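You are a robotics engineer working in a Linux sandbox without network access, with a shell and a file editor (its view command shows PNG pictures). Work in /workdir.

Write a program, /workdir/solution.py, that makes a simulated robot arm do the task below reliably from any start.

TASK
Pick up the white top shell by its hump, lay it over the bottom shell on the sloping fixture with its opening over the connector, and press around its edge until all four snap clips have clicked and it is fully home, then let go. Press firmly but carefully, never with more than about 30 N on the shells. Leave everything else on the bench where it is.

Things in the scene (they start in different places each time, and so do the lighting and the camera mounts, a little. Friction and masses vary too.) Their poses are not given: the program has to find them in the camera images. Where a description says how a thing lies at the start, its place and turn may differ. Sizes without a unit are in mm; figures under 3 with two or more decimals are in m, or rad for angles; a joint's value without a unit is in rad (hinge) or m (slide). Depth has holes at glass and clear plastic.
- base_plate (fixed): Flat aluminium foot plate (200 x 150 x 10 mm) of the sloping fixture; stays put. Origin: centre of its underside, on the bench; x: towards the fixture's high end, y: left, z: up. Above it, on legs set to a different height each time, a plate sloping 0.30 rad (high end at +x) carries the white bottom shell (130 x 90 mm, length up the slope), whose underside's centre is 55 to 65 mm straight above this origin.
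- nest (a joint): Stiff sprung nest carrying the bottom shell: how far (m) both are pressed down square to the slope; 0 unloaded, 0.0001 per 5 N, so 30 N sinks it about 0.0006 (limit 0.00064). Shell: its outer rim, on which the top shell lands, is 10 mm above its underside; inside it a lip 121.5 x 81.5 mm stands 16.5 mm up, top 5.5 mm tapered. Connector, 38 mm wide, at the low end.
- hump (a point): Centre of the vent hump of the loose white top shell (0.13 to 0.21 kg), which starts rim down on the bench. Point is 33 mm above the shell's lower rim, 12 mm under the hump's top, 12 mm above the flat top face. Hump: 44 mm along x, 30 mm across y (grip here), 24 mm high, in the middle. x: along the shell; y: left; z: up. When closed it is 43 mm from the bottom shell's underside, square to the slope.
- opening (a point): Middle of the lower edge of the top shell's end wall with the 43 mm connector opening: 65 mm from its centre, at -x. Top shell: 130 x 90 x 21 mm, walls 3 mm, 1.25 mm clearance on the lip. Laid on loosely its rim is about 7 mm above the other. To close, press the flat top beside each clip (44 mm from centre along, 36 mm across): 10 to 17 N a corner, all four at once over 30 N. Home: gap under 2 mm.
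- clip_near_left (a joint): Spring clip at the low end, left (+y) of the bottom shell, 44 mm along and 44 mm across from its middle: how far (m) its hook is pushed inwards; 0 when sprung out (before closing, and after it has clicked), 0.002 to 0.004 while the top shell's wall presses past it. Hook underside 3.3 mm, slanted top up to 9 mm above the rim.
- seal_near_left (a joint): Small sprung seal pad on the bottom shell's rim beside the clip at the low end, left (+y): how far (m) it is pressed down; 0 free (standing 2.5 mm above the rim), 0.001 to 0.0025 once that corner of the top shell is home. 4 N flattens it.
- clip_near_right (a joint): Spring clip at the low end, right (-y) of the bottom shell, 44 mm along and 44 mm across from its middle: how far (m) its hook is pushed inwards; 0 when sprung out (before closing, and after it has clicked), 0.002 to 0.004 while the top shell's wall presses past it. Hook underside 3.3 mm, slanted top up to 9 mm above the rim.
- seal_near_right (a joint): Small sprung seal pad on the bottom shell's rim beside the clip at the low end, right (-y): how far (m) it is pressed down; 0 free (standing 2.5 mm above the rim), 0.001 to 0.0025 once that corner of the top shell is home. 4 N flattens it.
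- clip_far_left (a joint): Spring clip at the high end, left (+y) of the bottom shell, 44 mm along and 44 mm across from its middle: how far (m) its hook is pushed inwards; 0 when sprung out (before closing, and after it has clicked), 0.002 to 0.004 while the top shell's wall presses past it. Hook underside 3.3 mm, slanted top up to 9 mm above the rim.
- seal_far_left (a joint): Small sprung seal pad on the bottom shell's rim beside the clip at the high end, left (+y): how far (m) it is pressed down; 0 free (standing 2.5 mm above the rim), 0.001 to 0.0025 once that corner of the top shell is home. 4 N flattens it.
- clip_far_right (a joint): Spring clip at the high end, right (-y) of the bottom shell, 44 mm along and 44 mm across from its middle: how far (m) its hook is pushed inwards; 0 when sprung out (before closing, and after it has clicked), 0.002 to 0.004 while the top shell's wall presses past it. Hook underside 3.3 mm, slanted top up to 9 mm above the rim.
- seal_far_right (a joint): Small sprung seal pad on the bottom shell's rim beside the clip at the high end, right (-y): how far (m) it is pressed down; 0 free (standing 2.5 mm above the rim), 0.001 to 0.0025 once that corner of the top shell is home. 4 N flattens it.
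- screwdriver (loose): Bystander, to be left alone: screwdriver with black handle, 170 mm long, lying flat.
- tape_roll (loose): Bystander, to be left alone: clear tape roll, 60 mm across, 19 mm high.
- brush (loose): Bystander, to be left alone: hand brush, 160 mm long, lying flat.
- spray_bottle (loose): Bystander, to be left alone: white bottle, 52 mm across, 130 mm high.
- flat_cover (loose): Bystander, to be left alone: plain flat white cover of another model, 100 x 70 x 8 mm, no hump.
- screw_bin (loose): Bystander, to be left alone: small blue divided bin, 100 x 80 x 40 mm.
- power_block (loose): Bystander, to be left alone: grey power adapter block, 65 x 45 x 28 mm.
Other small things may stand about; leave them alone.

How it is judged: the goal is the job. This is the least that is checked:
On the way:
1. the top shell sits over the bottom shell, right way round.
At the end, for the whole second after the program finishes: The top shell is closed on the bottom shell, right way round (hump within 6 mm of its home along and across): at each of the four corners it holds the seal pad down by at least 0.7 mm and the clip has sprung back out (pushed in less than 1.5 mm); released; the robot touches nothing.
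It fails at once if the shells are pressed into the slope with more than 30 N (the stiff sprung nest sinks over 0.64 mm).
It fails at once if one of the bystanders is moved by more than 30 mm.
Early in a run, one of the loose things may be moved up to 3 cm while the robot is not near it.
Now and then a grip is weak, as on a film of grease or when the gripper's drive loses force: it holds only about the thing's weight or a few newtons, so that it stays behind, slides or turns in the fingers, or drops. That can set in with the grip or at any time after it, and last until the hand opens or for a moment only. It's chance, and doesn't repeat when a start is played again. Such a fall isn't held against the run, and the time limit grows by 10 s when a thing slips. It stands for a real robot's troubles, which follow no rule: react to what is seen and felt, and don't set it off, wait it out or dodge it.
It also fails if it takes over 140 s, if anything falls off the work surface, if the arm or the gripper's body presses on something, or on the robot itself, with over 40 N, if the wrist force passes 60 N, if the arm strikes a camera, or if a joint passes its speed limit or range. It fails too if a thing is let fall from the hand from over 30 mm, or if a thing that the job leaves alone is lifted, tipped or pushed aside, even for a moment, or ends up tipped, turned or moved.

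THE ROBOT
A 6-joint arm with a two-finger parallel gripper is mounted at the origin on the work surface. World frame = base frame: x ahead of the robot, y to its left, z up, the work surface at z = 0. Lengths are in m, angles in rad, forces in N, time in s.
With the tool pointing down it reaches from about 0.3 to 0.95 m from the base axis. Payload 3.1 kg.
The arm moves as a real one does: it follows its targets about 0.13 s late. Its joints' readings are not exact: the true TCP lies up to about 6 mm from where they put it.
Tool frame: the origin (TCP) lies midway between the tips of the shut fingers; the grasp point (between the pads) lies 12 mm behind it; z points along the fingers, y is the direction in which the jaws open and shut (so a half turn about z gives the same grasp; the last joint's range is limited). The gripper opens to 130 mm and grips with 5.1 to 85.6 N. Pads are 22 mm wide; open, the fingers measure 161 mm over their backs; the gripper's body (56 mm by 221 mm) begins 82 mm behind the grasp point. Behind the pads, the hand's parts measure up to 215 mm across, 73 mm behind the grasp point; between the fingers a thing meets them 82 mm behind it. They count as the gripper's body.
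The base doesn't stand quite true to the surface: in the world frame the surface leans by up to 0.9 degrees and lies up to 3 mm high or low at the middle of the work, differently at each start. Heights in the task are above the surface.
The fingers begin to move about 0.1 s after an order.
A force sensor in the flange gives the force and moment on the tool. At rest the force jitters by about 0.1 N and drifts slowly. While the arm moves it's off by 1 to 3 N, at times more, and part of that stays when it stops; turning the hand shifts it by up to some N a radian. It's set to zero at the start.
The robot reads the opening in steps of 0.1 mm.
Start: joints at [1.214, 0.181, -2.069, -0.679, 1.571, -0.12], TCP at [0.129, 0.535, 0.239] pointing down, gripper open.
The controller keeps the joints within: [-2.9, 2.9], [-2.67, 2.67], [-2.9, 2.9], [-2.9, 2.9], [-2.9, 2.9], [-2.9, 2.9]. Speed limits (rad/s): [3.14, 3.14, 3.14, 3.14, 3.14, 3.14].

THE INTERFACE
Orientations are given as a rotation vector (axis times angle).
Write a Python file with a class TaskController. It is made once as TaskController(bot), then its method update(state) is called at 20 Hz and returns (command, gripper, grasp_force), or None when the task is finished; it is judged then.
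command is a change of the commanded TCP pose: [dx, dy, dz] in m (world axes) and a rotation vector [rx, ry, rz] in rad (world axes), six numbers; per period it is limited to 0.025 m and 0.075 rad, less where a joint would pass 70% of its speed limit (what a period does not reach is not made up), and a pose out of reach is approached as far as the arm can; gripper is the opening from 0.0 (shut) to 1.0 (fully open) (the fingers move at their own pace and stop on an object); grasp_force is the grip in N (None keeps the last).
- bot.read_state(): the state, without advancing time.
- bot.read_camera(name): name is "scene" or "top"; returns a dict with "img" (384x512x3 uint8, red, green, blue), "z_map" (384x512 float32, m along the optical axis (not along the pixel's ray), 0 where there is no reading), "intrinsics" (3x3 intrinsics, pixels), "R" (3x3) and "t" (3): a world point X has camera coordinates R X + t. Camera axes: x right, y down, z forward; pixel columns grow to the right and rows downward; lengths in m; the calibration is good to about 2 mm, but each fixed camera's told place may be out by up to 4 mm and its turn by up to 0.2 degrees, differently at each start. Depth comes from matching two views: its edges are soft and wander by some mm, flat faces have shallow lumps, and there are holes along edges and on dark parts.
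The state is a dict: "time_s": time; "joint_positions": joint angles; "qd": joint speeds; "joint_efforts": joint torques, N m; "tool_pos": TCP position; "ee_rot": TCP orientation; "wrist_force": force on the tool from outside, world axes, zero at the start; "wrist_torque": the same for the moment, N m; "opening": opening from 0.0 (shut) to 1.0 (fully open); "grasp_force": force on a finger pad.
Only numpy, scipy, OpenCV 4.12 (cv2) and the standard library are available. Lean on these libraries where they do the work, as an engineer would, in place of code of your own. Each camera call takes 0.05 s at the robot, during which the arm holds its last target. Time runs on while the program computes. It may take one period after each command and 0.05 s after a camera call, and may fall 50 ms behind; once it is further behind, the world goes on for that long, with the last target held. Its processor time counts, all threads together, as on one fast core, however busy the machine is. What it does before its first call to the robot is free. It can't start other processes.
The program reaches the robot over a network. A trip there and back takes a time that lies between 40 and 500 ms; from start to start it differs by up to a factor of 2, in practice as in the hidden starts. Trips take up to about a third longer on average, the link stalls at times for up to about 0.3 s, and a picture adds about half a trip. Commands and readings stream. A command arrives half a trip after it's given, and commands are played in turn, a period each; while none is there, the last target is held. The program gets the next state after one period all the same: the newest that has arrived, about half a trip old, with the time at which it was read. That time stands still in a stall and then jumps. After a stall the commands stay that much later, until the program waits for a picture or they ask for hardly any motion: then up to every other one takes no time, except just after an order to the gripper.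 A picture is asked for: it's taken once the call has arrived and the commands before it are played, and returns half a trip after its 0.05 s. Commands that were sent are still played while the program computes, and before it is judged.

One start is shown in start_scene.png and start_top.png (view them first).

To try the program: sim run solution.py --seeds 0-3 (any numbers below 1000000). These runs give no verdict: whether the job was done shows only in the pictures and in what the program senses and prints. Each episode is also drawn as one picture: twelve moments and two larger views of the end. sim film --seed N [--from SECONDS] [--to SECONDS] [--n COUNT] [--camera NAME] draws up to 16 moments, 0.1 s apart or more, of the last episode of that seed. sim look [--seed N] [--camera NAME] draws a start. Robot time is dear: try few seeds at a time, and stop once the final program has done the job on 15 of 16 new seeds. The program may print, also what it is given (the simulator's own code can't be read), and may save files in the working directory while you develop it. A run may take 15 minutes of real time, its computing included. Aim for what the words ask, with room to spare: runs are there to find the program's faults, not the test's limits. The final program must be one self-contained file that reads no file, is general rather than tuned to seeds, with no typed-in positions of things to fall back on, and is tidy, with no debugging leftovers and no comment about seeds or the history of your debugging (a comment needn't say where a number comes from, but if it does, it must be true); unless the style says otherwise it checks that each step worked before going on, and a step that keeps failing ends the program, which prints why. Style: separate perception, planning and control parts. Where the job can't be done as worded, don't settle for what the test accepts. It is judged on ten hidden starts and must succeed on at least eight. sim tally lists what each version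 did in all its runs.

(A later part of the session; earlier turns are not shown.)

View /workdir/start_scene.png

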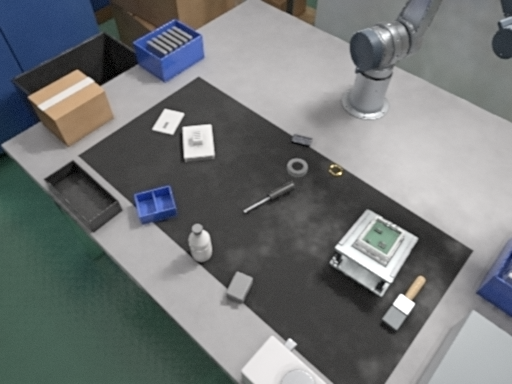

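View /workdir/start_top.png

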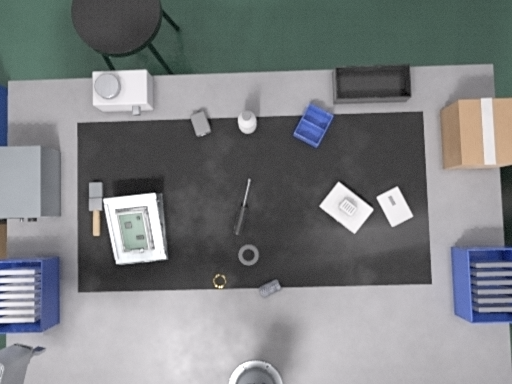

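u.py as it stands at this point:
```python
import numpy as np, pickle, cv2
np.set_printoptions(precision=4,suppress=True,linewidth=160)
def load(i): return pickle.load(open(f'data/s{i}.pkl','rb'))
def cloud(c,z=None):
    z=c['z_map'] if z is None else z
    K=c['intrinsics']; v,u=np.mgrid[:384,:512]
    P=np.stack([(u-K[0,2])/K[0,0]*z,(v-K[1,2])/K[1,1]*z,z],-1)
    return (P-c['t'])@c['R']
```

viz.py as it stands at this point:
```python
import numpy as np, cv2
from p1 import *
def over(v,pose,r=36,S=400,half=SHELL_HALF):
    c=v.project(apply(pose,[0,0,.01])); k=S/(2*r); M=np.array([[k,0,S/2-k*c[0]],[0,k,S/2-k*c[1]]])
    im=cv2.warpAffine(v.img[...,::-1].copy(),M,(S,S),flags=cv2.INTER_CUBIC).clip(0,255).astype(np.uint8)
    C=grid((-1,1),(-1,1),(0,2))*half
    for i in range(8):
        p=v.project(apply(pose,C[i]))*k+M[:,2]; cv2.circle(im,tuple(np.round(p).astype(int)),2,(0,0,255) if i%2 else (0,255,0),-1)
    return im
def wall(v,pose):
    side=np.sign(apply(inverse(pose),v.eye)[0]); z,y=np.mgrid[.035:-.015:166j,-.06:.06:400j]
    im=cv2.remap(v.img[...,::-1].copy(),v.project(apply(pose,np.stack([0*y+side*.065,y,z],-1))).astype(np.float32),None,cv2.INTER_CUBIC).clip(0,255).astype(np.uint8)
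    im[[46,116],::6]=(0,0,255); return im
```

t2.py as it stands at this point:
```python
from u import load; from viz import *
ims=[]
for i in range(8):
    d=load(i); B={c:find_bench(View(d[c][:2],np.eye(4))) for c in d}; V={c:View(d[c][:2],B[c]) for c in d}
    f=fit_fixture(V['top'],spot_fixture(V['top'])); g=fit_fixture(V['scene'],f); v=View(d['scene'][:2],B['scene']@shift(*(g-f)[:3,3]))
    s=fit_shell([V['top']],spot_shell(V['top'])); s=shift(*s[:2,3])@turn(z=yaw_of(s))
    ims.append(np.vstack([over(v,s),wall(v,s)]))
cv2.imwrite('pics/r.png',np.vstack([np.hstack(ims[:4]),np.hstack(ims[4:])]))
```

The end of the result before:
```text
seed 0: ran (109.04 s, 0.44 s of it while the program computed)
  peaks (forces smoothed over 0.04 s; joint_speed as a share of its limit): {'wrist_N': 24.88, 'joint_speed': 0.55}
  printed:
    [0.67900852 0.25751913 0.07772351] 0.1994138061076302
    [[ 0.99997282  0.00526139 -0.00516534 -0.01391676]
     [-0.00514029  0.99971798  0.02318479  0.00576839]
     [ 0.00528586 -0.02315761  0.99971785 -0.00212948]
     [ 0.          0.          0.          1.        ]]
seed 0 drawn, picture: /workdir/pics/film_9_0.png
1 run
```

```bash
cd /workdir; cat > t3.py <<'E'
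from u import *; from viz import *
log,pics=pickle.load(open('data/e_21492.pkl','rb'))
fr=pics['0']; B=[find_bench(View([f],np.eye(4))) for f in fr[:2]]; V=[View([f],b) for f,b in zip(fr,B)]
f=fit_fixture(V[0],spot_fixture(V[0])); g=fit_fixture(V[1],f); B[1]=B[1]@shift(*(g-f)[:3,3])
ims=[]
for n in list(pics)[1:]:
    p=shift(*pics[n][2]['tool_pos']) if n!='end' else f@shift(z=.01)
    ims.append(np.hstack([over(View([x],b),p,r=60) for x,b in zip(pics[n],B)]))
cv2.imwrite('pics/r.png',np.vstack([np.hstack(ims[i:i+2]) for i in (0,2,4)]))
F=inverse(B[0]@f)
for i,(tag,st,cmd) in enumerate(log):
    if i%(20 if tag in('','go','carry') else 6)==0:
        P=shift(*st['tool_pos'])@turn(*st['ee_rot'])
        print(tag,round(st['time_s'],2),(apply(F,cmd[:3,3])*1e3).round(1),(F[:3,:3]@(st['tool_pos']-cmd[:3,3])*1e3).round(1),(rotvec(P@inverse(cmd))*1e3).round(0),(F[:3,:3]@st['wrist_force']).round(1),round(st['opening']*130,1),round(st['grasp_force']))
E
python3 t3.py | sed 's/  */ /g'
```

View /workdir/pics/film_9_0.png

View /workdir/pics/r.png

```text
 0.0 [-346.1 134.1 287.5] [0. 0. 0.] [-0. -0. -0.] [0. 0. 0.] 130.0 0
 2.32 [-207.4 32.2 239.1] [-97.9 76. 39. ] [ 6. -4. 46.] [-0.7 1.2 1.3] 60.0 0
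 3.32 [ 82.5 -181. 137.8] [-150.6 115.8 57.9] [ 4. -6. 73.] [ 1.6 -0.1 -0.8] 60.0 0
 4.32 [ 334.6 -366.4 49.7] [-112.4 84.7 44.9] [-1. -7. 54.] [ 1.8 0.6 -0.2] 60.0 0
 5.32 [ 371.3 -406.5 -26.7] [15.7 2.3 63.2] [ 4. -7. -0.] [ 2.8 -0. -1.1] 60.0 0
 7.48 [ 342.7 -406.5 -119.2] [12.7 2.6 39.4] [ 7. -8. -0.] [ 2.9 0.5 -0.1] 60.0 0
touch 7.88 [ 339.7 -406.5 -128.9] [ 8.2 2.4 25.8] [ 8. -7. -1.] [ 2.5 0.7 -0.2] 60.0 0
touch 8.17 [ 339.7 -406.5 -128.9] [1.7 2.2 4.9] [ 8. -7. -1.] [ 2.6 0.1 -0.1] 60.0 0
touch 8.48 [ 339.6 -406.5 -129.1] [2.1 2.2 4.7] [ 7. -8. -1.] [2.9 0. 0.3] 60.0 0
touch 8.78 [ 339.2 -406.5 -130.6] [2.5 2.2 6. ] [ 7. -8. -1.] [2.9 0.2 0.1] 60.0 0
touch 9.08 [ 338.7 -406.5 -132. ] [2.4 2.6 6.6] [ 8. -8. -0.] [ 2.5 -0.4 0.3] 60.0 0
touch 9.37 [ 338.3 -406.5 -133.4] [2.5 2.7 6.7] [ 7. -8. -0.] [ 3.2 0.1 -0.1] 60.0 0
touch 9.68 [ 337.8 -406.5 -134.9] [2.6 2.6 6.7] [ 7. -8. -0.] [ 3. -0.6 0.2] 60.0 0
touch 9.98 [ 337.4 -406.5 -136.3] [2.6 2.6 6.6] [ 7. -8. -0.] [ 3. -0.2 0.2] 60.0 0
touch 10.28 [ 337. -406.5 -137.7] [2.6 2.6 6.6] [ 7. -8. -0.] [3.3 0.2 0. ] 60.0 0
touch 10.58 [ 336.5 -406.5 -139.2] [2.6 2.6 6.6] [ 7. -8. -0.] [3. 0.1 0.1] 60.0 0
touch 10.88 [ 336.1 -406.5 -140.4] [3.2 2.7 7.1] [ 7. -10. -6.] [1.8 0.6 7.3] 60.0 3
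touch 11.14 [ 336.1 -406.5 -140.4] [3.9 2.7 6.7] [ 6. -12. -6.] [ 1.2 0. 11.1] 59.9 5
touch 11.48 [ 336.1 -406.5 -140.4] [4.3 2.6 6.5] [ 5. -14. -6.] [ 0.9 0.4 13.6] 59.9 6
touch 11.74 [ 336.1 -406.5 -140.4] [4.3 2.6 6.5] [ 5. -14. -6.] [ 0.9 0.4 13.7] 59.9 6
touch 12.07 [ 336.1 -406.5 -140.4] [4.3 2.6 6.5] [ 5. -14. -6.] [ 1.3 0.2 13.7] 59.9 6
back 12.34 [ 336.3 -406.5 -140. ] [4.2 2.6 6.1] [ 5. -14. -6.] [ 1.1 0.3 13.6] 59.9 6
back 12.68 [ 337.3 -406.5 -136.5] [3.1 2.6 2.7] [ 5. -14. -6.] [ 1. 0.5 13.6] 59.9 6
back 12.97 [ 337.3 -406.5 -136.5] [3.1 2.6 2.8] [ 5. -13. -6.] [ 4.8 -0.2 6.6] 60.0 3
back 13.26 [ 337.3 -406.5 -136.5] [1.9 2.3 3.3] [ 7. -9. -0.] [ 6. -0.4 2. ] 29.8 31
back 13.57 [ 337.3 -406.5 -136.5] [1.3 2.5 3.6] [ 8. -7. -0.] [ 3.6 -0.6 0.1] 29.8 31
back 13.88 [ 337.3 -406.5 -136.5] [1.1 2.7 3.7] [ 8. -6. 0.] [ 2.7 -0.3 -0.9] 29.8 30
carry 14.47 [ 357. -406.5 -72.8] [-18.9 3.2 -59.9] [ 9. -6. 1.] [ 2.4 -0.1 -1.9] 29.8 30
carry 15.46 [ 365.2 -337.8 37.4] [ 23.1 -64.2 -7.5] [-28. 17. 199.] [ 2.9 0.6 -0.5] 29.8 30
carry 16.47 [249.1 -0. 73.3] [ 64.9 -177.2 -15. ] [-13. 104. 505.] [ 7.2 -3.6 -1.7] 29.8 30
carry 17.46 [199.7 55.4 -18.9] [30.9 2.2 99.5] [-2. -8. -1.] [ 9. -8.4 -1.5] 29.8 30
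carry 19.72 [211. 55.4 17.8] [-15.2 2.6 -50.5] [-6. -9. -1.] [10. -8.1 -0.8] 29.8 30
carry 20.73 [63.3 6.4 93. ] [127.2 39.8 -35.2] [-7. -7. -4.] [10.3 -7.8 -2.6] 29.8 30
carry 21.71 [13.9 -5.8 70.1] [ 9.7 3.1 27.2] [ -4. -12. -1.] [ 9.6 -8.2 -1. ] 29.8 30
lay 23.52 [13.9 -5.8 57.1] [ 1.8 2.7 17.2] [-6. -9. -1.] [ 9.7 -7.8 -0.7] 29.8 30
lay 23.81 [13.9 -5.8 57.1] [1.1 2.9 7. ] [-7. -9. -0.] [ 9.9 -7.7 -1.7] 29.8 30
lay 24.06 [13.9 -5.8 57.1] [1.6 2.8 4.4] [-6. -9. -1.] [ 9.5 -7.9 -1.5] 29.8 30
lay 24.43 [13.9 -5.8 56.6] [1.9 2.6 4.8] [-6. -9. -1.] [ 9.9 -7.9 -1.2] 29.8 30
lay 24.7 [13.9 -5.8 56. ] [1.8 2.6 5.3] [-6. -9. -1.] [ 9.3 -8. -1.6] 29.8 30
lay 25.01 [13.9 -5.8 55.4] [1.8 2.6 5.3] [-6. -9. -1.] [ 9.3 -8.1 -1. ] 29.8 30
lay 25.32 [13.9 -5.8 54.8] [1.8 2.6 5.3] [-6. -9. -1.] [ 9.6 -8. -1.2] 29.8 30
lay 25.62 [13.9 -5.8 54.2] [1.8 2.6 5.3] [-6. -9. -1.] [ 9.9 -8. -1.3] 29.8 30
lay 25.91 [13.9 -5.8 53.6] [1.8 2.7 5.3] [-6. -9. -1.] [ 9.6 -8. -0.7] 29.8 30
lay 26.19 [13.9 -5.8 53. ] [1.8 2.6 5.4] [-6. -9. -1.] [ 9.5 -8.1 -0.8] 29.8 30
lay 26.52 [13.9 -5.8 52.4] [1.8 2.6 5.3] [-6. -9. -1.] [ 9.4 -8.1 -0.9] 29.8 30
lay 26.78 [13.9 -5.8 51.8] [1.8 2.6 5.4] [-6. -9. -1.] [ 9.9 -8.5 -1. ] 29.8 30
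lay 26.92 [13.9 -5.8 51.2] [1.8 2.6 5.7] [-6. -9. -1.] [ 9.6 -8.3 -1.1] 29.8 30
lay 27.42 [13.9 -5.8 50.6] [1.9 2.7 5.5] [-6. -9. -1.] [ 9.8 -8. -1. ] 29.8 30
lay 27.7 [13.9 -5.8 50. ] [1.7 2.6 5.5] [-6. -9. -1.] [ 9.7 -8.1 -1.1] 29.8 30
lay 27.98 [13.9 -5.8 49.4] [1.8 2.6 5.6] [-6. -9. -1.] [ 9.1 -8. -1.1] 29.8 30
lay 28.32 [13.9 -5.8 48.8] [1.8 2.6 5.5] [-6. -9. -1.] [ 9.2 -7.8 -1. ] 29.8 30
lay 28.42 [13.9 -5.8 48.2] [1.8 2.6 5.9] [-6. -9. -1.] [ 9.4 -7.9 -0.5] 29.8 30
lay 28.93 [13.9 -5.8 47.6] [1.9 2.6 5.6] [-6. -9. -1.] [ 9.8 -7.9 -0.9] 29.8 30
lay 29.23 [13.9 -5.8 47. ] [1.9 2.7 5.6] [-6. -9. -1.] [ 9.6 -8.3 -1.2] 29.8 30
lay 29.52 [13.9 -5.8 46.4] [1.8 2.6 5.6] [-6. -9. -1.] [ 9.6 -7.8 -1.2] 29.8 30
lay 29.79 [13.9 -5.8 45.8] [1.8 2.6 5.7] [-6. -9. -1.] [ 9.3 -7.7 -1.3] 29.8 30
lay 30.1 [13.9 -5.8 45.2] [1.8 2.6 5.7] [-6. -9. -1.] [ 9.8 -8. -0.8] 29.8 30
lay 30.42 [13.9 -5.8 44.6] [1.8 2.6 5.6] [-6. -9. -1.] [10. -7.8 -1.1] 29.8 30
lay 30.73 [13.9 -5.8 44. ] [1.9 2.6 5.7] [-6. -9. -1.] [10.1 -7.9 -0.8] 29.8 30
lay 31.02 [13.9 -5.8 43.4] [2. 2.7 5.7] [ -6. -10. -1.] [10.5 -8. -0.5] 29.8 29
lay 31.3 [13.9 -5.8 42.8] [2.1 2.6 5.8] [ -6. -10. -1.] [10.8 -7.8 0.2] 29.8 29
lay 31.62 [13.9 -5.8 42.2] [2.4 2.3 5.6] [-6. -9. -2.] [11. -7.7 -0.4] 29.8 29
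lay 31.82 [13.9 -5.8 41.6] [2.5 2. 5.6] [-5. -9. -3.] [10.9 -7.3 -0.5] 29.8 29
lay 32.21 [13.9 -5.8 41. ] [2.5 2.1 5.6] [ -6. -10. -2.] [11.9 -8.2 -0.3] 29.8 29
lay 32.51 [13.9 -5.8 40.4] [2.4 2.2 5.7] [ -8. -11. -2.] [11.9 -7.7 -0.3] 29.8 29
lay 32.81 [13.9 -5.8 39.8] [2.4 2.3 5.8] [ -8. -11. -2.] [13.2 -8.6 0. ] 29.8 29
lay 33.12 [13.9 -5.8 39.2] [2.1 2.7 5.9] [ -6. -10. -1.] [14.3 -8.5 0.6] 29.8 28
lay 33.41 [13.9 -5.8 38.6] [2. 2.9 6. ] [ -6. -10. -1.] [15.6 -8.6 1.2] 29.8 29
lay 33.72 [13.9 -5.8 38. ] [2. 3.1 6.1] [ -5. -11. -0.] [16.3 -8.2 2. ] 29.8 29
lay 33.99 [13.9 -5.8 37.4] [2.1 3.3 6.3] [ -5. -11. -0.] [16.3 -8.3 3.3] 29.8 28
lay 34.32 [13.9 -5.8 37.3] [2.2 3.3 6. ] [ -5. -11. -0.] [15. -9.4 7.4] 29.8 29
lay 34.59 [13.9 -5.8 37.3] [2.2 3.4 5.7] [ -4. -12. 0.] [ 13.5 -11.3 12.1] 29.8 29
lay 34.92 [13.9 -5.8 37.3] [2.2 3.5 5.6] [ -4. -13. 0.] [ 13.7 -11.8 14.1] 29.8 30
lay 35.21 [13.9 -5.8 37.3] [2.2 3.5 5.6] [ -4. -13. 0.] [ 13.2 -11.8 14.2] 29.8 30
lay 35.51 [13.9 -5.8 37.3] [2.2 3.5 5.6] [ -4. -13. 0.] [ 13.3 -11.8 14. ] 29.8 30
rel 37.08 [13.9 -5.8 37.3] [2.2 3.5 5.6] [ -4. -13. 0.] [ 13.4 -11.9 14.2] 29.8 30
rel 37.38 [13.9 -5.8 37.3] [-1.2 6.4 5.7] [ 2. -7. 13.] [ 9.3 -4.5 7.5] 46.4 3
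rel 37.67 [13.9 -5.8 37.3] [-1.1 6.4 5.6] [ 2. -7. 12.] [10.8 -6.3 8.3] 49.9 4
rel 37.96 [13.9 -5.8 47.7] [-1.1 6.4 -4.7] [ 2. -7. 12.] [10.9 -6.4 8.3] 49.9 4
rel 38.26 [13.9 -5.8 77.3] [ -1.1 6.4 -34.4] [ 2. -7. 12.] [10.6 -6.1 8.2] 49.9 4
rel 38.58 [13.9 -5.8 77.3] [ -1. 1.9 -15.2] [-4. -0. 4.] [10.3 -7.9 -0.2] 50.0 0
go 40.38 [46.6 21.2 77.2] [-30.8 -24.3 4.4] [-6. -9. -1.] [ 9.5 -7.9 -0.2] 0.5 0
press0 40.98 [53.9 27.2 46.1] [ 0.8 1.3 35.9] [ -5. -12. -2.] [10.5 -8.2 0.5] 0.5 0
press0 41.24 [53.9 27.2 46.1] [ 2. 2.8 15.5] [-6. -8. -1.] [10.2 -8.1 -0.1] 0.5 0
press0 41.52 [53.9 27.2 46.1] [2.9 2.5 4.5] [ -6. -10. -2.] [10. -7.9 0.4] 0.5 0
press0 41.88 [53.9 27.2 45.9] [1.8 2.9 4.6] [-5. -9. -1.] [10.1 -7.5 0.4] 0.5 0
press0 42.17 [53.9 27.2 45.6] [1.7 2.8 4.8] [-6. -9. -1.] [10.3 -7.8 0.2] 0.5 0
press0 42.48 [53.9 27.2 45.2] [1.6 2.8 4.9] [-6. -9. -1.] [10.5 -8.1 0.1] 0.5 0
press0 42.77 [53.9 27.2 44.9] [1.6 2.8 4.9] [-6. -9. -1.] [10.6 -8. 0. ] 0.5 0
press0 43.08 [53.9 27.2 44.5] [1.8 2.7 4.9] [-6. -9. -1.] [10.5 -7.9 0.4] 0.5 0
press0 43.37 [53.9 27.2 44.1] [1.8 2.6 4.9] [-6. -9. -1.] [10.2 -7.8 0.3] 0.5 0
press0 43.67 [53.9 27.2 43.8] [1.7 2.5 4.8] [-6. -9. -1.] [10.3 -7.8 0.5] 0.5 0
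press0 43.88 [53.9 27.2 43.4] [1.7 2.5 4.9] [-6. -9. -1.] [10.3 -8. 0.3] 0.5 0
press0 44.27 [53.9 27.2 43.1] [1.7 2.6 4.8] [-6. -9. -1.] [10.1 -7.9 0.3] 0.5 0
press0 44.54 [53.9 27.2 42.7] [1.7 2.5 4.8] [-6. -9. -1.] [10.1 -8.1 0.2] 0.5 0
press0 44.87 [53.9 27.2 42.3] [1.8 2.5 4.8] [-6. -9. -1.] [10.1 -8.1 0.3] 0.5 0
press0 45.17 [53.9 27.2 42. ] [1.8 2.5 4.8] [-6. -9. -1.] [ 9.9 -8.2 0.1] 0.5 0
press0 45.46 [53.9 27.2 41.6] [1.8 2.5 4.8] [-6. -9. -1.] [ 9.9 -8.1 0.3] 0.5 0
press0 45.77 [53.9 27.2 41.3] [1.8 2.5 4.8] [-6. -9. -1.] [ 9.9 -8. 0.3] 0.5 0
press0 46.07 [53.9 27.2 40.9] [1.8 2.6 4.8] [-6. -9. -1.] [ 9.8 -7.9 0.1] 0.5 0
press0 46.36 [53.9 27.2 40.5] [1.8 2.6 4.8] [-6. -9. -1.] [ 9.9 -7.9 0.3] 0.5 0
press0 46.64 [53.9 27.2 40.2] [1.8 2.6 4.9] [-6. -9. -1.] [10.2 -8.3 0.4] 0.5 0
press0 46.95 [53.9 27.2 39.8] [1.8 2.6 4.8] [-6. -9. -1.] [10.1 -8. 0.2] 0.5 0
press0 47.27 [53.9 27.2 39.5] [1.8 2.6 4.8] [-6. -9. -1.] [10.1 -7.9 0.5] 0.5 0
press0 47.58 [53.9 27.2 39.1] [1.8 2.6 4.8] [-6. -9. -1.] [10. -8. 1.2] 0.5 0
press0 47.88 [53.9 27.2 38.7] [1.8 2.7 5. ] [-6. -9. -1.] [10. -8. 2.3] 0.5 1
press0 48.14 [53.9 27.2 38.4] [1.9 2.8 5.1] [ -5. -10. -1.] [ 9.7 -8.2 3.5] 0.5 1
press0 48.47 [53.9 27.2 38. ] [1.9 2.9 5.2] [ -5. -10. -1.] [10.1 -7.6 5.3] 0.5 2
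press0 48.76 [53.9 27.2 37.7] [2. 2.9 5.3] [ -5. -10. -1.] [10.2 -7.7 6.5] 0.5 3
press0 49.08 [53.9 27.2 37.3] [2. 3. 5.4] [ -5. -11. -1.] [10.2 -7.5 7.4] 0.5 3
press0 49.38 [53.9 27.2 36.9] [2.1 3.1 5.5] [ -5. -11. -1.] [10.1 -7.3 8. ] 0.5 4
press0 49.67 [53.9 27.2 36.6] [2.1 3.2 5.7] [ -5. -11. -0.] [10.3 -7.2 7.8] 0.5 4
press0 49.98 [53.9 27.2 36.2] [2.2 3.3 5.8] [ -4. -12. -0.] [10.4 -7.4 8.7] 0.5 4
press0 50.27 [53.9 27.2 35.9] [2.2 3.4 5.9] [ -4. -12. -0.] [10.2 -7. 8.8] 0.5 4
press0 50.58 [53.9 27.2 35.5] [2.3 3.5 6. ] [ -4. -12. -0.] [10.6 -6.7 9.6] 0.5 4
press0 50.83 [53.9 27.2 35.1] [2.3 3.5 6.2] [ -4. -12. -0.] [10.7 -6.6 9.6] 0.5 5
press0 51.16 [53.9 27.2 34.8] [2.3 3.7 6.3] [ -3. -13. -0.] [ 9.9 -7. 11.3] 0.5 5
press0 51.47 [53.9 27.2 34.4] [2.1 3.2 5.4] [ -4. -11. -3.] [10.6 -5.6 5.7] 0.5 3
press0 51.75 [53.9 27.2 34.1] [2.1 3.2 5.6] [ -3. -11. -4.] [11.5 -5.3 7.5] 0.5 4
press0 52.08 [53.9 27.2 33.7] [2.1 3.2 5.6] [ -3. -11. -4.] [11.3 -5.3 8.2] 0.5 4
press0 52.35 [53.9 27.2 33.3] [2.2 3.3 5.8] [ -3. -12. -4.] [11.3 -5.5 8.1] 0.5 4
press0 52.67 [53.9 27.2 33. ] [2.3 3.3 5.8] [ -3. -12. -4.] [11.6 -5.8 8.3] 0.5 4
press0 52.98 [53.9 27.2 32.6] [2.5 3.2 5.8] [ -3. -12. -4.] [11.7 -6.2 9. ] 0.5 5
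press0 53.27 [53.9 27.2 32.3] [2.5 3.3 6.1] [ -3. -13. -4.] [10.8 -7.3 11.8] 0.5 6
press0 53.58 [53.9 27.2 31.9] [2.5 3.4 6.3] [ -3. -13. -4.] [ 9.7 -8.8 14.4] 0.5 7
press0 53.88 [53.9 27.2 31.5] [2.6 3.4 6.5] [ -3. -13. -4.] [ 8.5 -10.6 17. ] 0.5 8
press0 54.17 [53.9 27.2 31.5] [2.6 3.5 6.4] [ -3. -14. -4.] [ 7.4 -12.6 19.8] 0.5 9
press0 54.45 [53.9 27.2 31.5] [2.6 3.5 6.3] [ -3. -14. -4.] [ 6.7 -13.4 22.1] 0.5 10
press0 54.77 [53.9 27.2 31.5] [2.6 3.5 6.3] [ -3. -14. -4.] [ 6.6 -13.1 22.1] 0.5 10
press0 55.08 [53.9 27.2 31.5] [2.6 3.5 6.3] [ -3. -14. -4.] [ 6.5 -13.4 21.9] 0.5 10
press0 55.36 [53.9 27.2 31.5] [2.6 3.5 6.3] [ -3. -14. -4.] [ 6.4 -13.6 22.2] 0.5 10
go 56.36 [ 53.9 -28.5 77.1] [ 1.4 57.4 -1.4] [-6. -7. -3.] [10.9 -7.7 0.3] 0.5 0
press1 57.14 [ 53.9 -38.8 46.1] [ 2.3 4.2 30.1] [ -4. -13. 1.] [ 9.9 -7.3 1.6] 0.5 0
press1 57.48 [ 53.9 -38.8 46.1] [2. 2.5 5.5] [-6. -9. -1.] [10.5 -7.7 0.2] 0.5 0
press1 57.77 [ 53.9 -38.8 46.1] [1.4 3.3 4.7] [-5. -9. 0.] [ 9.4 -7. 0.9] 0.5 0
press1 58.07 [ 53.9 -38.8 45.7] [1.6 2.9 4.8] [-6. -9. -0.] [10. -7.4 0.3] 0.5 0
press1 58.38 [ 53.9 -38.8 45.3] [1.8 2.7 4.8] [-6. -9. -1.] [10.1 -7.8 0.5] 0.5 0
press1 58.67 [ 53.9 -38.8 45. ] [1.8 2.7 4.9] [-6. -9. -1.] [10.1 -7.7 0.5] 0.5 0
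press1 58.96 [ 53.9 -38.8 44.6] [1.8 2.6 4.8] [-6. -9. -1.] [ 9.8 -7.7 0.1] 0.5 0
press1 59.27 [ 53.9 -38.8 44.3] [1.7 2.6 4.8] [-6. -9. -1.] [10. -7.5 0.3] 0.5 0
press1 59.58 [ 53.9 -38.8 43.9] [1.7 2.6 4.8] [-6. -9. -1.] [10.1 -7.7 0.3] 0.5 0
press1 59.86 [ 53.9 -38.8 43.5] [1.7 2.6 4.8] [-6. -9. -1.] [10.2 -7.6 0.2] 0.5 0
press1 60.14 [ 53.9 -38.8 43.2] [1.7 2.6 4.8] [-6. -9. -1.] [10.5 -7.8 0. ] 0.5 0
press1 60.48 [ 53.9 -38.8 42.8] [1.7 2.6 4.8] [-6. -9. -1.] [ 9.6 -7.8 0. ] 0.5 0
press1 60.77 [ 53.9 -38.8 42.5] [1.8 2.6 4.8] [-6. -9. -1.] [10.2 -8. 0.4] 0.5 0
press1 61.05 [ 53.9 -38.8 42.1] [1.8 2.6 4.8] [-6. -9. -1.] [10.7 -7.9 0.3] 0.5 0
press1 61.38 [ 53.9 -38.8 41.7] [1.8 2.6 4.8] [-6. -9. -1.] [10.4 -8. 0.6] 0.5 0
press1 61.67 [ 53.9 -38.8 41.4] [1.8 2.6 4.8] [-6. -9. -1.] [10.4 -8. 0.3] 0.5 0
press1 61.97 [ 53.9 -38.8 41. ] [1.8 2.6 4.8] [-6. -9. -1.] [10.3 -7.7 0.1] 0.5 0
press1 62.27 [ 53.9 -38.8 40.7] [1.8 2.6 4.8] [-6. -9. -1.] [10.3 -7.7 0.4] 0.5 0
press1 62.55 [ 53.9 -38.8 40.3] [1.8 2.6 4.8] [-6. -9. -1.] [10. -7.7 0.3] 0.5 0
press1 62.86 [ 53.9 -38.8 39.9] [1.8 2.6 4.8] [-6. -9. -1.] [ 9.7 -7.9 0.4] 0.5 0
press1 63.17 [ 53.9 -38.8 39.6] [1.8 2.6 4.8] [-6. -9. -1.] [10.2 -7.7 0.9] 0.5 0
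press1 63.46 [ 53.9 -38.8 39.2] [1.8 2.6 4.9] [-6. -9. -1.] [ 9.7 -8.1 2.2] 0.5 1
press1 63.74 [ 53.9 -38.8 38.9] [1.9 2.7 5. ] [ -6. -10. -1.] [ 8.7 -9.5 4.2] 0.5 2
press1 64.03 [ 53.9 -38.8 38.5] [1.9 2.6 5.1] [ -6. -10. -1.] [ 8.3 -10.3 6.6] 0.5 3
press1 64.36 [ 53.9 -38.8 38.1] [1.9 2.6 5. ] [ -6. -10. -1.] [ 8.3 -11. 7.2] 0.5 3
press1 64.67 [ 53.9 -38.8 37.8] [2. 2.5 5. ] [ -7. -10. 1.] [ 8.2 -11. 7.4] 0.5 3
press1 64.96 [ 53.9 -38.8 37.4] [2. 2.5 5.1] [-7. -9. 2.] [ 8.2 -11.5 7.9] 0.5 3
press1 65.24 [ 53.9 -38.8 37.1] [2.1 2.5 5.2] [ -7. -10. 2.] [ 7.9 -11.6 7.6] 0.5 4
press1 65.57 [ 53.9 -38.8 36.7] [2.1 2.4 5.1] [ -8. -10. 2.] [ 7.7 -11.5 8.7] 0.5 4
press1 65.85 [ 53.9 -38.8 36.3] [2.2 2.4 5.2] [ -8. -10. 2.] [ 7.8 -11.5 8.6] 0.5 4
press1 66.16 [ 53.9 -38.8 36. ] [2.2 2.3 5.2] [ -8. -10. 2.] [ 8. -11.8 8.6] 0.5 4
press1 66.47 [ 53.9 -38.8 35.6] [2.3 2.3 5.2] [ -9. -10. 2.] [ 8.1 -11.5 9.3] 0.5 4
press1 66.73 [ 53.9 -38.8 35.3] [2.3 2.3 5.3] [ -9. -11. 2.] [ 7.9 -12.1 9.5] 0.5 4
press1 67.07 [ 53.9 -38.8 34.9] [2.4 2.3 5.4] [ -9. -11. 2.] [ 7.2 -12.1 10.5] 0.5 5
press1 67.33 [ 53.9 -38.8 34.5] [1.8 2.6 4.8] [-7. -9. 2.] [10.5 -8.1 2.9] 0.5 1
press1 67.67 [ 53.9 -38.8 34.2] [1.9 2.6 4.9] [-6. -9. -0.] [10.2 -9.9 5.8] 0.5 3
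press1 67.96 [ 53.9 -38.8 33.8] [2. 2.6 5.1] [ -6. -10. -1.] [ 9.4 -11. 7.5] 0.5 3
press1 68.27 [ 53.9 -38.8 33.5] [2.1 2.5 5.1] [ -7. -10. -1.] [ 9.1 -11.1 8.1] 0.5 4
press1 68.56 [ 53.9 -38.8 33.1] [2.2 2.4 5.2] [ -7. -11. -1.] [ 8.8 -10.9 8.6] 0.5 4
press1 68.86 [ 53.9 -38.8 32.7] [2.3 2.3 5.3] [ -8. -11. -1.] [ 8.1 -11.4 9.6] 0.5 4
press1 69.17 [ 53.9 -38.8 32.4] [2.4 2.2 5.4] [ -8. -11. -1.] [ 7.8 -12. 10.3] 0.5 5
press1 69.44 [ 53.9 -38.8 32. ] [2.5 2.2 5.5] [ -9. -12. -1.] [ 7.3 -12.6 11.3] 0.5 5
press1 69.76 [ 53.9 -38.8 31.7] [2.6 2.1 5.6] [ -9. -12. -2.] [ 6.7 -13.1 13. ] 0.5 6
press1 70.08 [ 53.9 -38.8 31.3] [2.6 2.1 5.8] [ -9. -13. -2.] [ 5.8 -14. 15. ] 0.5 7
press1 70.38 [ 53.9 -38.8 30.9] [2.7 2.2 6. ] [ -9. -13. -2.] [ 4.8 -14.8 17.6] 0.5 8
press1 70.67 [ 53.9 -38.8 30.9] [2.8 2.2 5.8] [ -9. -14. -2.] [ 3.1 -16.5 21. ] 0.5 10
press1 70.97 [ 53.9 -38.8 30.9] [2.8 2.3 5.8] [ -9. -14. -2.] [ 2.7 -16.6 22. ] 0.5 10
press1 71.25 [ 53.9 -38.8 30.9] [2.8 2.3 5.8] [ -9. -14. -2.] [ 2.8 -16.6 22.1] 0.5 10
press1 71.53 [ 53.9 -38.8 30.9] [2.8 2.3 5.8] [ -9. -14. -2.] [ 2.8 -16.7 22.2] 0.5 10
press1 71.88 [ 53.9 -38.8 30.9] [2.8 2.3 5.8] [ -9. -14. -2.] [ 2.9 -16.6 22.1] 0.5 10
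go 72.38 [ 53.9 -38.8 77.1] [ 2.9 2.4 -40. ] [ -9. -14. -2.] [ 8.1 -12.2 10.1] 0.5 5
go 73.35 [-26.1 -38.8 47.5] [18.3 3.8 34.8] [-4. -9. 1.] [ 9.6 -8.9 0.1] 0.5 0
press2 73.65 [-26.1 -38.8 46.1] [ 2. 3.6 28.3] [ -5. -11. -0.] [10.4 -7.6 1.7] 0.5 0
press2 73.97 [-26.1 -38.8 46.1] [2.2 2.2 5. ] [-7. -9. -3.] [ 9.9 -7.8 0.3] 0.5 0
press2 74.28 [-26.1 -38.8 46.1] [1.3 3.2 4.7] [ -6. -10. 0.] [ 9.8 -8.1 0.1] 0.5 0
press2 74.55 [-26.1 -38.8 45.7] [1.6 2.8 4.8] [-6. -9. -1.] [ 9.8 -7.9 0.8] 0.5 0
press2 74.85 [-26.1 -38.8 45.3] [1.8 2.6 4.9] [-6. -9. -1.] [10.1 -7.9 0.5] 0.5 0
press2 75.17 [-26.1 -38.8 45. ] [1.9 2.6 4.8] [-6. -9. -1.] [10.3 -8. 0.1] 0.5 0
press2 75.46 [-26.1 -38.8 44.6] [1.8 2.6 4.8] [-6. -9. -1.] [10.1 -8. 0.6] 0.5 0
press2 75.78 [-26.1 -38.8 44.3] [1.7 2.5 4.8] [-6. -9. -1.] [10.2 -7.9 0.1] 0.5 0
press2 76.05 [-26.1 -38.8 43.9] [1.7 2.5 4.8] [-6. -9. -1.] [10.1 -7.7 0.6] 0.5 0
press2 76.38 [-26.1 -38.8 43.5] [1.7 2.6 4.8] [-6. -9. -1.] [ 9.8 -8. 0.5] 0.5 0
press2 76.67 [-26.1 -38.8 43.2] [1.7 2.6 4.8] [-6. -9. -1.] [10. -7.7 0.7] 0.5 0
press2 76.97 [-26.1 -38.8 42.8] [1.8 2.6 4.8] [-6. -9. -1.] [ 9.8 -7.8 0.6] 0.5 0
press2 77.24 [-26.1 -38.8 42.5] [1.8 2.6 4.8] [-6. -9. -1.] [ 9.8 -7.8 0.3] 0.5 0
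press2 77.58 [-26.1 -38.8 42.1] [1.8 2.6 4.8] [-6. -9. -1.] [ 9.9 -7.7 0.6] 0.5 0
press2 77.84 [-26.1 -38.8 41.7] [1.8 2.6 4.9] [-6. -9. -1.] [10.1 -8. 0.5] 0.5 0
press2 78.15 [-26.1 -38.8 41.4] [1.8 2.6 4.8] [-6. -9. -1.] [ 9.8 -7.9 0.5] 0.5 0
press2 78.46 [-26.1 -38.8 41. ] [1.8 2.6 4.8] [-6. -9. -1.] [10.1 -8. 0.5] 0.5 0
press2 78.78 [-26.1 -38.8 40.7] [1.8 2.6 4.8] [-6. -9. -1.] [ 9.8 -7.7 0.5] 0.5 0
press2 78.88 [-26.1 -38.8 40.3] [1.8 2.6 5.1] [-6. -9. -1.] [ 9.9 -7.8 0.6] 0.5 0
press2 79.38 [-26.1 -38.8 39.9] [1.8 2.6 5. ] [-6. -9. -1.] [10.1 -7.8 1. ] 0.5 0
press2 79.65 [-26.1 -38.8 39.6] [1.8 2.6 4.8] [-6. -9. -1.] [10.1 -7.8 0.6] 0.5 0
press2 79.93 [-26.1 -38.8 39.2] [1.8 2.6 4.9] [-6. -9. -1.] [10.1 -7.9 0.9] 0.5 0
press2 80.28 [-26.1 -38.8 38.9] [1.8 2.6 4.8] [-6. -9. -1.] [10.2 -8.1 0.6] 0.5 0
press2 80.57 [-26.1 -38.8 38.5] [1.8 2.6 4.8] [-6. -9. -1.] [10. -8. 0.4] 0.5 0
press2 80.88 [-26.1 -38.8 38.1] [1.8 2.6 4.9] [-6. -9. -1.] [ 9.8 -8.4 1.9] 0.5 1
press2 81.14 [-26.1 -38.8 37.8] [1.8 2.7 5. ] [-6. -9. -1.] [ 8.8 -9.5 4.1] 0.5 2
press2 81.47 [-26.1 -38.8 37.4] [1.8 2.7 5. ] [-6. -9. 0.] [ 7.4 -10.6 7.6] 0.5 3
press2 81.72 [-26.1 -38.8 37.1] [1.8 2.8 5.2] [ -6. -10. 0.] [ 7. -11. 9.9] 0.5 4
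press2 82.05 [-26.1 -38.8 36.7] [1.7 2.8 5.3] [ -6. -10. 1.] [ 6.6 -12.1 10.6] 0.5 5
press2 82.35 [-26.1 -38.8 36.3] [1.8 2.9 5.4] [ -6. -10. 1.] [ 6.4 -12.1 11.7] 0.5 5
press2 82.67 [-26.1 -38.8 36. ] [1.8 2.9 5.4] [ -5. -10. 1.] [ 6.1 -12.6 12.8] 0.5 6
press2 82.97 [-26.1 -38.8 35.6] [1.8 3. 5.5] [ -5. -10. 1.] [ 5.9 -13.1 13.4] 0.5 6
press2 83.27 [-26.1 -38.8 35.3] [1.7 3. 5.6] [ -5. -10. 1.] [ 5.5 -13. 14.2] 0.5 7
press2 83.58 [-26.1 -38.8 34.9] [1.7 3.1 5.6] [ -5. -11. 1.] [ 5.5 -13.2 14.9] 0.5 7
press2 83.88 [-26.1 -38.8 34.5] [1.8 3.1 5.7] [ -5. -11. 1.] [ 5.2 -13.5 15.5] 0.5 7
press2 84.17 [-26.1 -38.8 34.2] [1.6 3. 5.4] [ -5. -10. 1.] [ 6.5 -11.4 11. ] 0.5 5
press2 84.47 [-26.1 -38.8 33.8] [1.7 3. 5.6] [ -4. -11. -2.] [ 5.3 -13.3 14.7] 0.5 7
press2 84.78 [-26.1 -38.8 33.5] [1.7 3.1 5.8] [ -3. -11. -5.] [ 4.2 -14.3 17.3] 0.5 8
press2 85.06 [-26.1 -38.8 33.4] [1.8 3.3 5.7] [ -3. -12. -5.] [ 3.6 -15. 19.8] 0.5 9
press2 85.33 [-26.1 -38.8 33.4] [1.9 3.4 5.6] [ -2. -13. -4.] [ 2.9 -15.2 21. ] 0.5 10
press2 85.67 [-26.1 -38.8 33.4] [2.3 2.7 4.6] [ -5. -11. -3.] [10.6 -9.6 5.2] 0.5 3
press2 85.92 [-26.1 -38.8 33.4] [2.3 2.7 4.6] [ -4. -11. -3.] [10.4 -9.5 5.2] 0.5 2
press2 86.26 [-26.1 -38.8 33.4] [2.3 2.7 4.6] [ -4. -11. -3.] [10.2 -9.4 5.2] 0.5 2
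go 86.37 [-26.1 -38.8 34.6] [2.3 2.7 3.4] [ -4. -11. -3.] [10.3 -9.4 5.2] 0.5 2
go 87.38 [-26.1 25.9 77.1] [ 1.6 -59.9 2.4] [-6. -7. -2.] [ 9.6 -9.3 -0.2] 0.5 0
press3 88.05 [-26.1 27.2 46.1] [ 0.9 2.5 27. ] [-6. -8. -1.] [10.4 -7.8 0.7] 0.5 0
press3 88.38 [-26.1 27.2 46.1] [2.9 2.8 4.9] [ -6. -10. -3.] [ 9.9 -8. 0.3] 0.5 0
press3 88.67 [-26.1 27.2 46.1] [1.4 3.3 4.7] [-5. -9. 0.] [ 9.1 -7.2 0.3] 0.5 0
press3 88.97 [-26.1 27.2 45.7] [1.4 3. 4.8] [-6. -9. -0.] [10. -7.9 0.4] 0.5 0
press3 89.26 [-26.1 27.2 45.3] [1.7 2.7 4.9] [-6. -9. -1.] [10.3 -7.8 0.2] 0.5 0
press3 89.56 [-26.1 27.2 45. ] [1.8 2.6 4.9] [-6. -9. -1.] [10.1 -7.8 0.1] 0.5 0
press3 89.88 [-26.1 27.2 44.6] [1.8 2.6 4.8] [-6. -9. -1.] [10. -7.9 0.2] 0.5 0
press3 90.17 [-26.1 27.2 44.3] [1.7 2.5 4.8] [-6. -9. -1.] [ 9.5 -7.9 0.3] 0.5 0
press3 90.47 [-26.1 27.2 43.9] [1.7 2.5 4.8] [-6. -9. -1.] [10. -7.6 0.1] 0.5 0
press3 90.78 [-26.1 27.2 43.5] [1.8 2.5 4.8] [-6. -9. -1.] [ 9.6 -8.1 0.3] 0.5 0
press3 91.07 [-26.1 27.2 43.2] [1.8 2.5 4.8] [-6. -9. -1.] [ 9.8 -7.9 0.2] 0.5 0
press3 91.38 [-26.1 27.2 42.8] [1.7 2.6 4.8] [-6. -9. -1.] [ 9.8 -7.9 0.6] 0.5 0
press3 91.67 [-26.1 27.2 42.5] [1.8 2.6 4.8] [-6. -9. -1.] [10.1 -7.9 0.5] 0.5 0
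press3 91.97 [-26.1 27.2 42.1] [1.7 2.6 4.8] [-6. -9. -1.] [ 9.8 -7.9 0.3] 0.5 0
press3 92.13 [-26.1 27.2 41.7] [1.7 2.6 5. ] [-6. -9. -1.] [10. -8.1 0.4] 0.5 0
press3 92.41 [-26.1 27.2 41.4] [1.8 2.6 5. ] [-6. -9. -1.] [ 9.9 -7.7 0.3] 0.5 0
press3 92.88 [-26.1 27.2 41. ] [1.8 2.6 4.9] [-6. -9. -1.] [10.2 -7.7 0.5] 0.5 0
press3 93.17 [-26.1 27.2 40.7] [1.8 2.6 4.8] [-6. -9. -1.] [10. -7.7 0.3] 0.5 0
press3 93.47 [-26.1 27.2 40.3] [1.8 2.6 4.8] [-6. -9. -1.] [10. -7.8 0.1] 0.5 0
press3 93.78 [-26.1 27.2 39.9] [1.8 2.6 4.8] [-6. -9. -1.] [ 9.8 -7.5 0.3] 0.5 0
press3 94.03 [-26.1 27.2 39.6] [1.8 2.6 4.8] [-6. -9. -1.] [10. -8.1 0.5] 0.5 0
press3 94.33 [-26.1 27.2 39.2] [1.8 2.6 4.8] [-6. -9. -1.] [10.4 -7.9 0.6] 0.5 0
press3 94.63 [-26.1 27.2 38.9] [1.8 2.6 4.9] [-6. -9. -1.] [10.1 -7.8 0.3] 0.5 0
press3 94.97 [-26.1 27.2 38.5] [1.8 2.6 4.8] [-6. -9. -1.] [10.2 -8. 0.3] 0.5 0
press3 95.22 [-26.1 27.2 38.1] [1.8 2.6 4.8] [-6. -9. -1.] [10. -7.8 0.1] 0.5 0
press3 95.58 [-26.1 27.2 37.8] [1.8 2.6 4.8] [-6. -9. -1.] [ 9.9 -7.8 0.4] 0.5 0
press3 95.87 [-26.1 27.2 37.4] [1.8 2.6 4.8] [-6. -9. -1.] [10.3 -7.8 0.6] 0.5 0
press3 96.13 [-26.1 27.2 37.1] [1.8 2.6 4.9] [-6. -9. -1.] [10.1 -8. 0.8] 0.5 0
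press3 96.43 [-26.1 27.2 36.7] [1.8 2.6 4.8] [-6. -9. -1.] [ 9.8 -7.8 0.7] 0.5 0
press3 96.77 [-26.1 27.2 36.3] [1.8 2.6 4.8] [-6. -9. -1.] [ 9.9 -7.8 0.4] 0.5 0
press3 97.07 [-26.1 27.2 36. ] [1.8 2.6 4.8] [-6. -9. -1.] [ 9.9 -7.9 0.3] 0.5 0
press3 97.36 [-26.1 27.2 35.6] [1.7 2.6 4.8] [-6. -9. -1.] [10.1 -7.8 0.3] 0.5 0
press3 97.66 [-26.1 27.2 35.3] [1.7 2.6 4.8] [-6. -9. -1.] [10.2 -7.9 0.4] 0.5 0
press3 97.97 [-26.1 27.2 34.9] [1.7 2.5 4.8] [-6. -9. -1.] [10.5 -7.5 0.4] 0.5 0
press3 98.22 [-26.1 27.2 34.5] [1.7 2.5 4.8] [-6. -9. -1.] [10.3 -7.7 0.6] 0.5 0
press3 98.55 [-26.1 27.2 34.2] [1.7 2.5 4.8] [-6. -9. -1.] [10.6 -7.5 0.2] 0.5 0
press3 98.83 [-26.1 27.2 33.8] [1.7 2.5 4.9] [-6. -9. -1.] [10.4 -7.6 0.6] 0.5 0
press3 99.17 [-26.1 27.2 33.5] [1.7 2.5 4.8] [-6. -9. -1.] [10.4 -7.7 0.8] 0.5 0
press3 99.42 [-26.1 27.2 33.1] [1.8 2.7 4.9] [-6. -9. -1.] [10.2 -7.9 0.8] 0.5 0
press3 99.78 [-26.1 27.2 32.7] [1.8 2.7 4.8] [-6. -9. -1.] [10. -8. 0.6] 0.5 0
press3 100.07 [-26.1 27.2 32.4] [1.8 2.6 4.8] [-6. -9. -1.] [10.4 -8.1 0.5] 0.5 0
press3 100.37 [-26.1 27.2 32. ] [1.8 2.7 5. ] [-6. -9. -1.] [ 9.3 -9.8 3.5] 0.5 2
press3 100.67 [-26.1 27.2 31.7] [1.8 2.7 5.1] [ -5. -10. -2.] [ 8. -11.3 7.6] 0.5 3
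press3 100.95 [-26.1 27.2 31.3] [1.8 2.8 5.3] [ -5. -10. -2.] [ 7.2 -12.1 9.5] 0.5 4
press3 101.27 [-26.1 27.2 30.9] [1.9 2.9 5.5] [ -5. -11. -1.] [ 6.2 -14.1 12.6] 0.5 6
press3 101.58 [-26.1 27.2 30.6] [1.9 3. 5.8] [ -5. -11. -1.] [ 5.9 -15.8 15.6] 0.5 7
press3 101.87 [-26.1 27.2 30.3] [2. 3.1 6. ] [ -4. -12. -1.] [ 4.9 -16.8 18.3] 0.5 9
press3 102.15 [-26.1 27.2 30.3] [2.1 3.2 5.9] [ -4. -12. -1.] [ 4.3 -16.9 20.2] 0.5 10
press3 102.47 [-26.1 27.2 30.3] [2.1 3.3 5.9] [ -4. -13. -1.] [ 3.7 -18. 21.9] 0.5 11
press3 102.77 [-26.1 27.2 30.3] [2.1 3.3 5.9] [ -4. -13. -1.] [ 3.3 -17.8 22.2] 0.5 11
press3 103.06 [-26.1 27.2 30.3] [2.1 3.3 5.9] [ -4. -13. -1.] [ 3.4 -18.3 22. ] 0.5 11
go 103.33 [-26.1 27.2 31.6] [2.1 3.3 4.6] [ -4. -13. -1.] [ 3.4 -18.2 21.8] 0.5 11
go 104.36 [ -0. 27.2 161.4] [-23. 1.9 -77.7] [-7. -7. -2.] [ 9.6 -7.6 -0.9] 0.5 0
go 105.38 [-109.3 64.2 223.7] [ 91.7 -25.5 -34.9] [ 14. -135. -570.] [11.3 -7.2 -0.2] 0.5 0
go 106.36 [-202.7 94.9 266. ] [19.5 -3.6 -4. ] [ 27. -24. -110.] [3.8 0.1 0.1] 0.5 0
```

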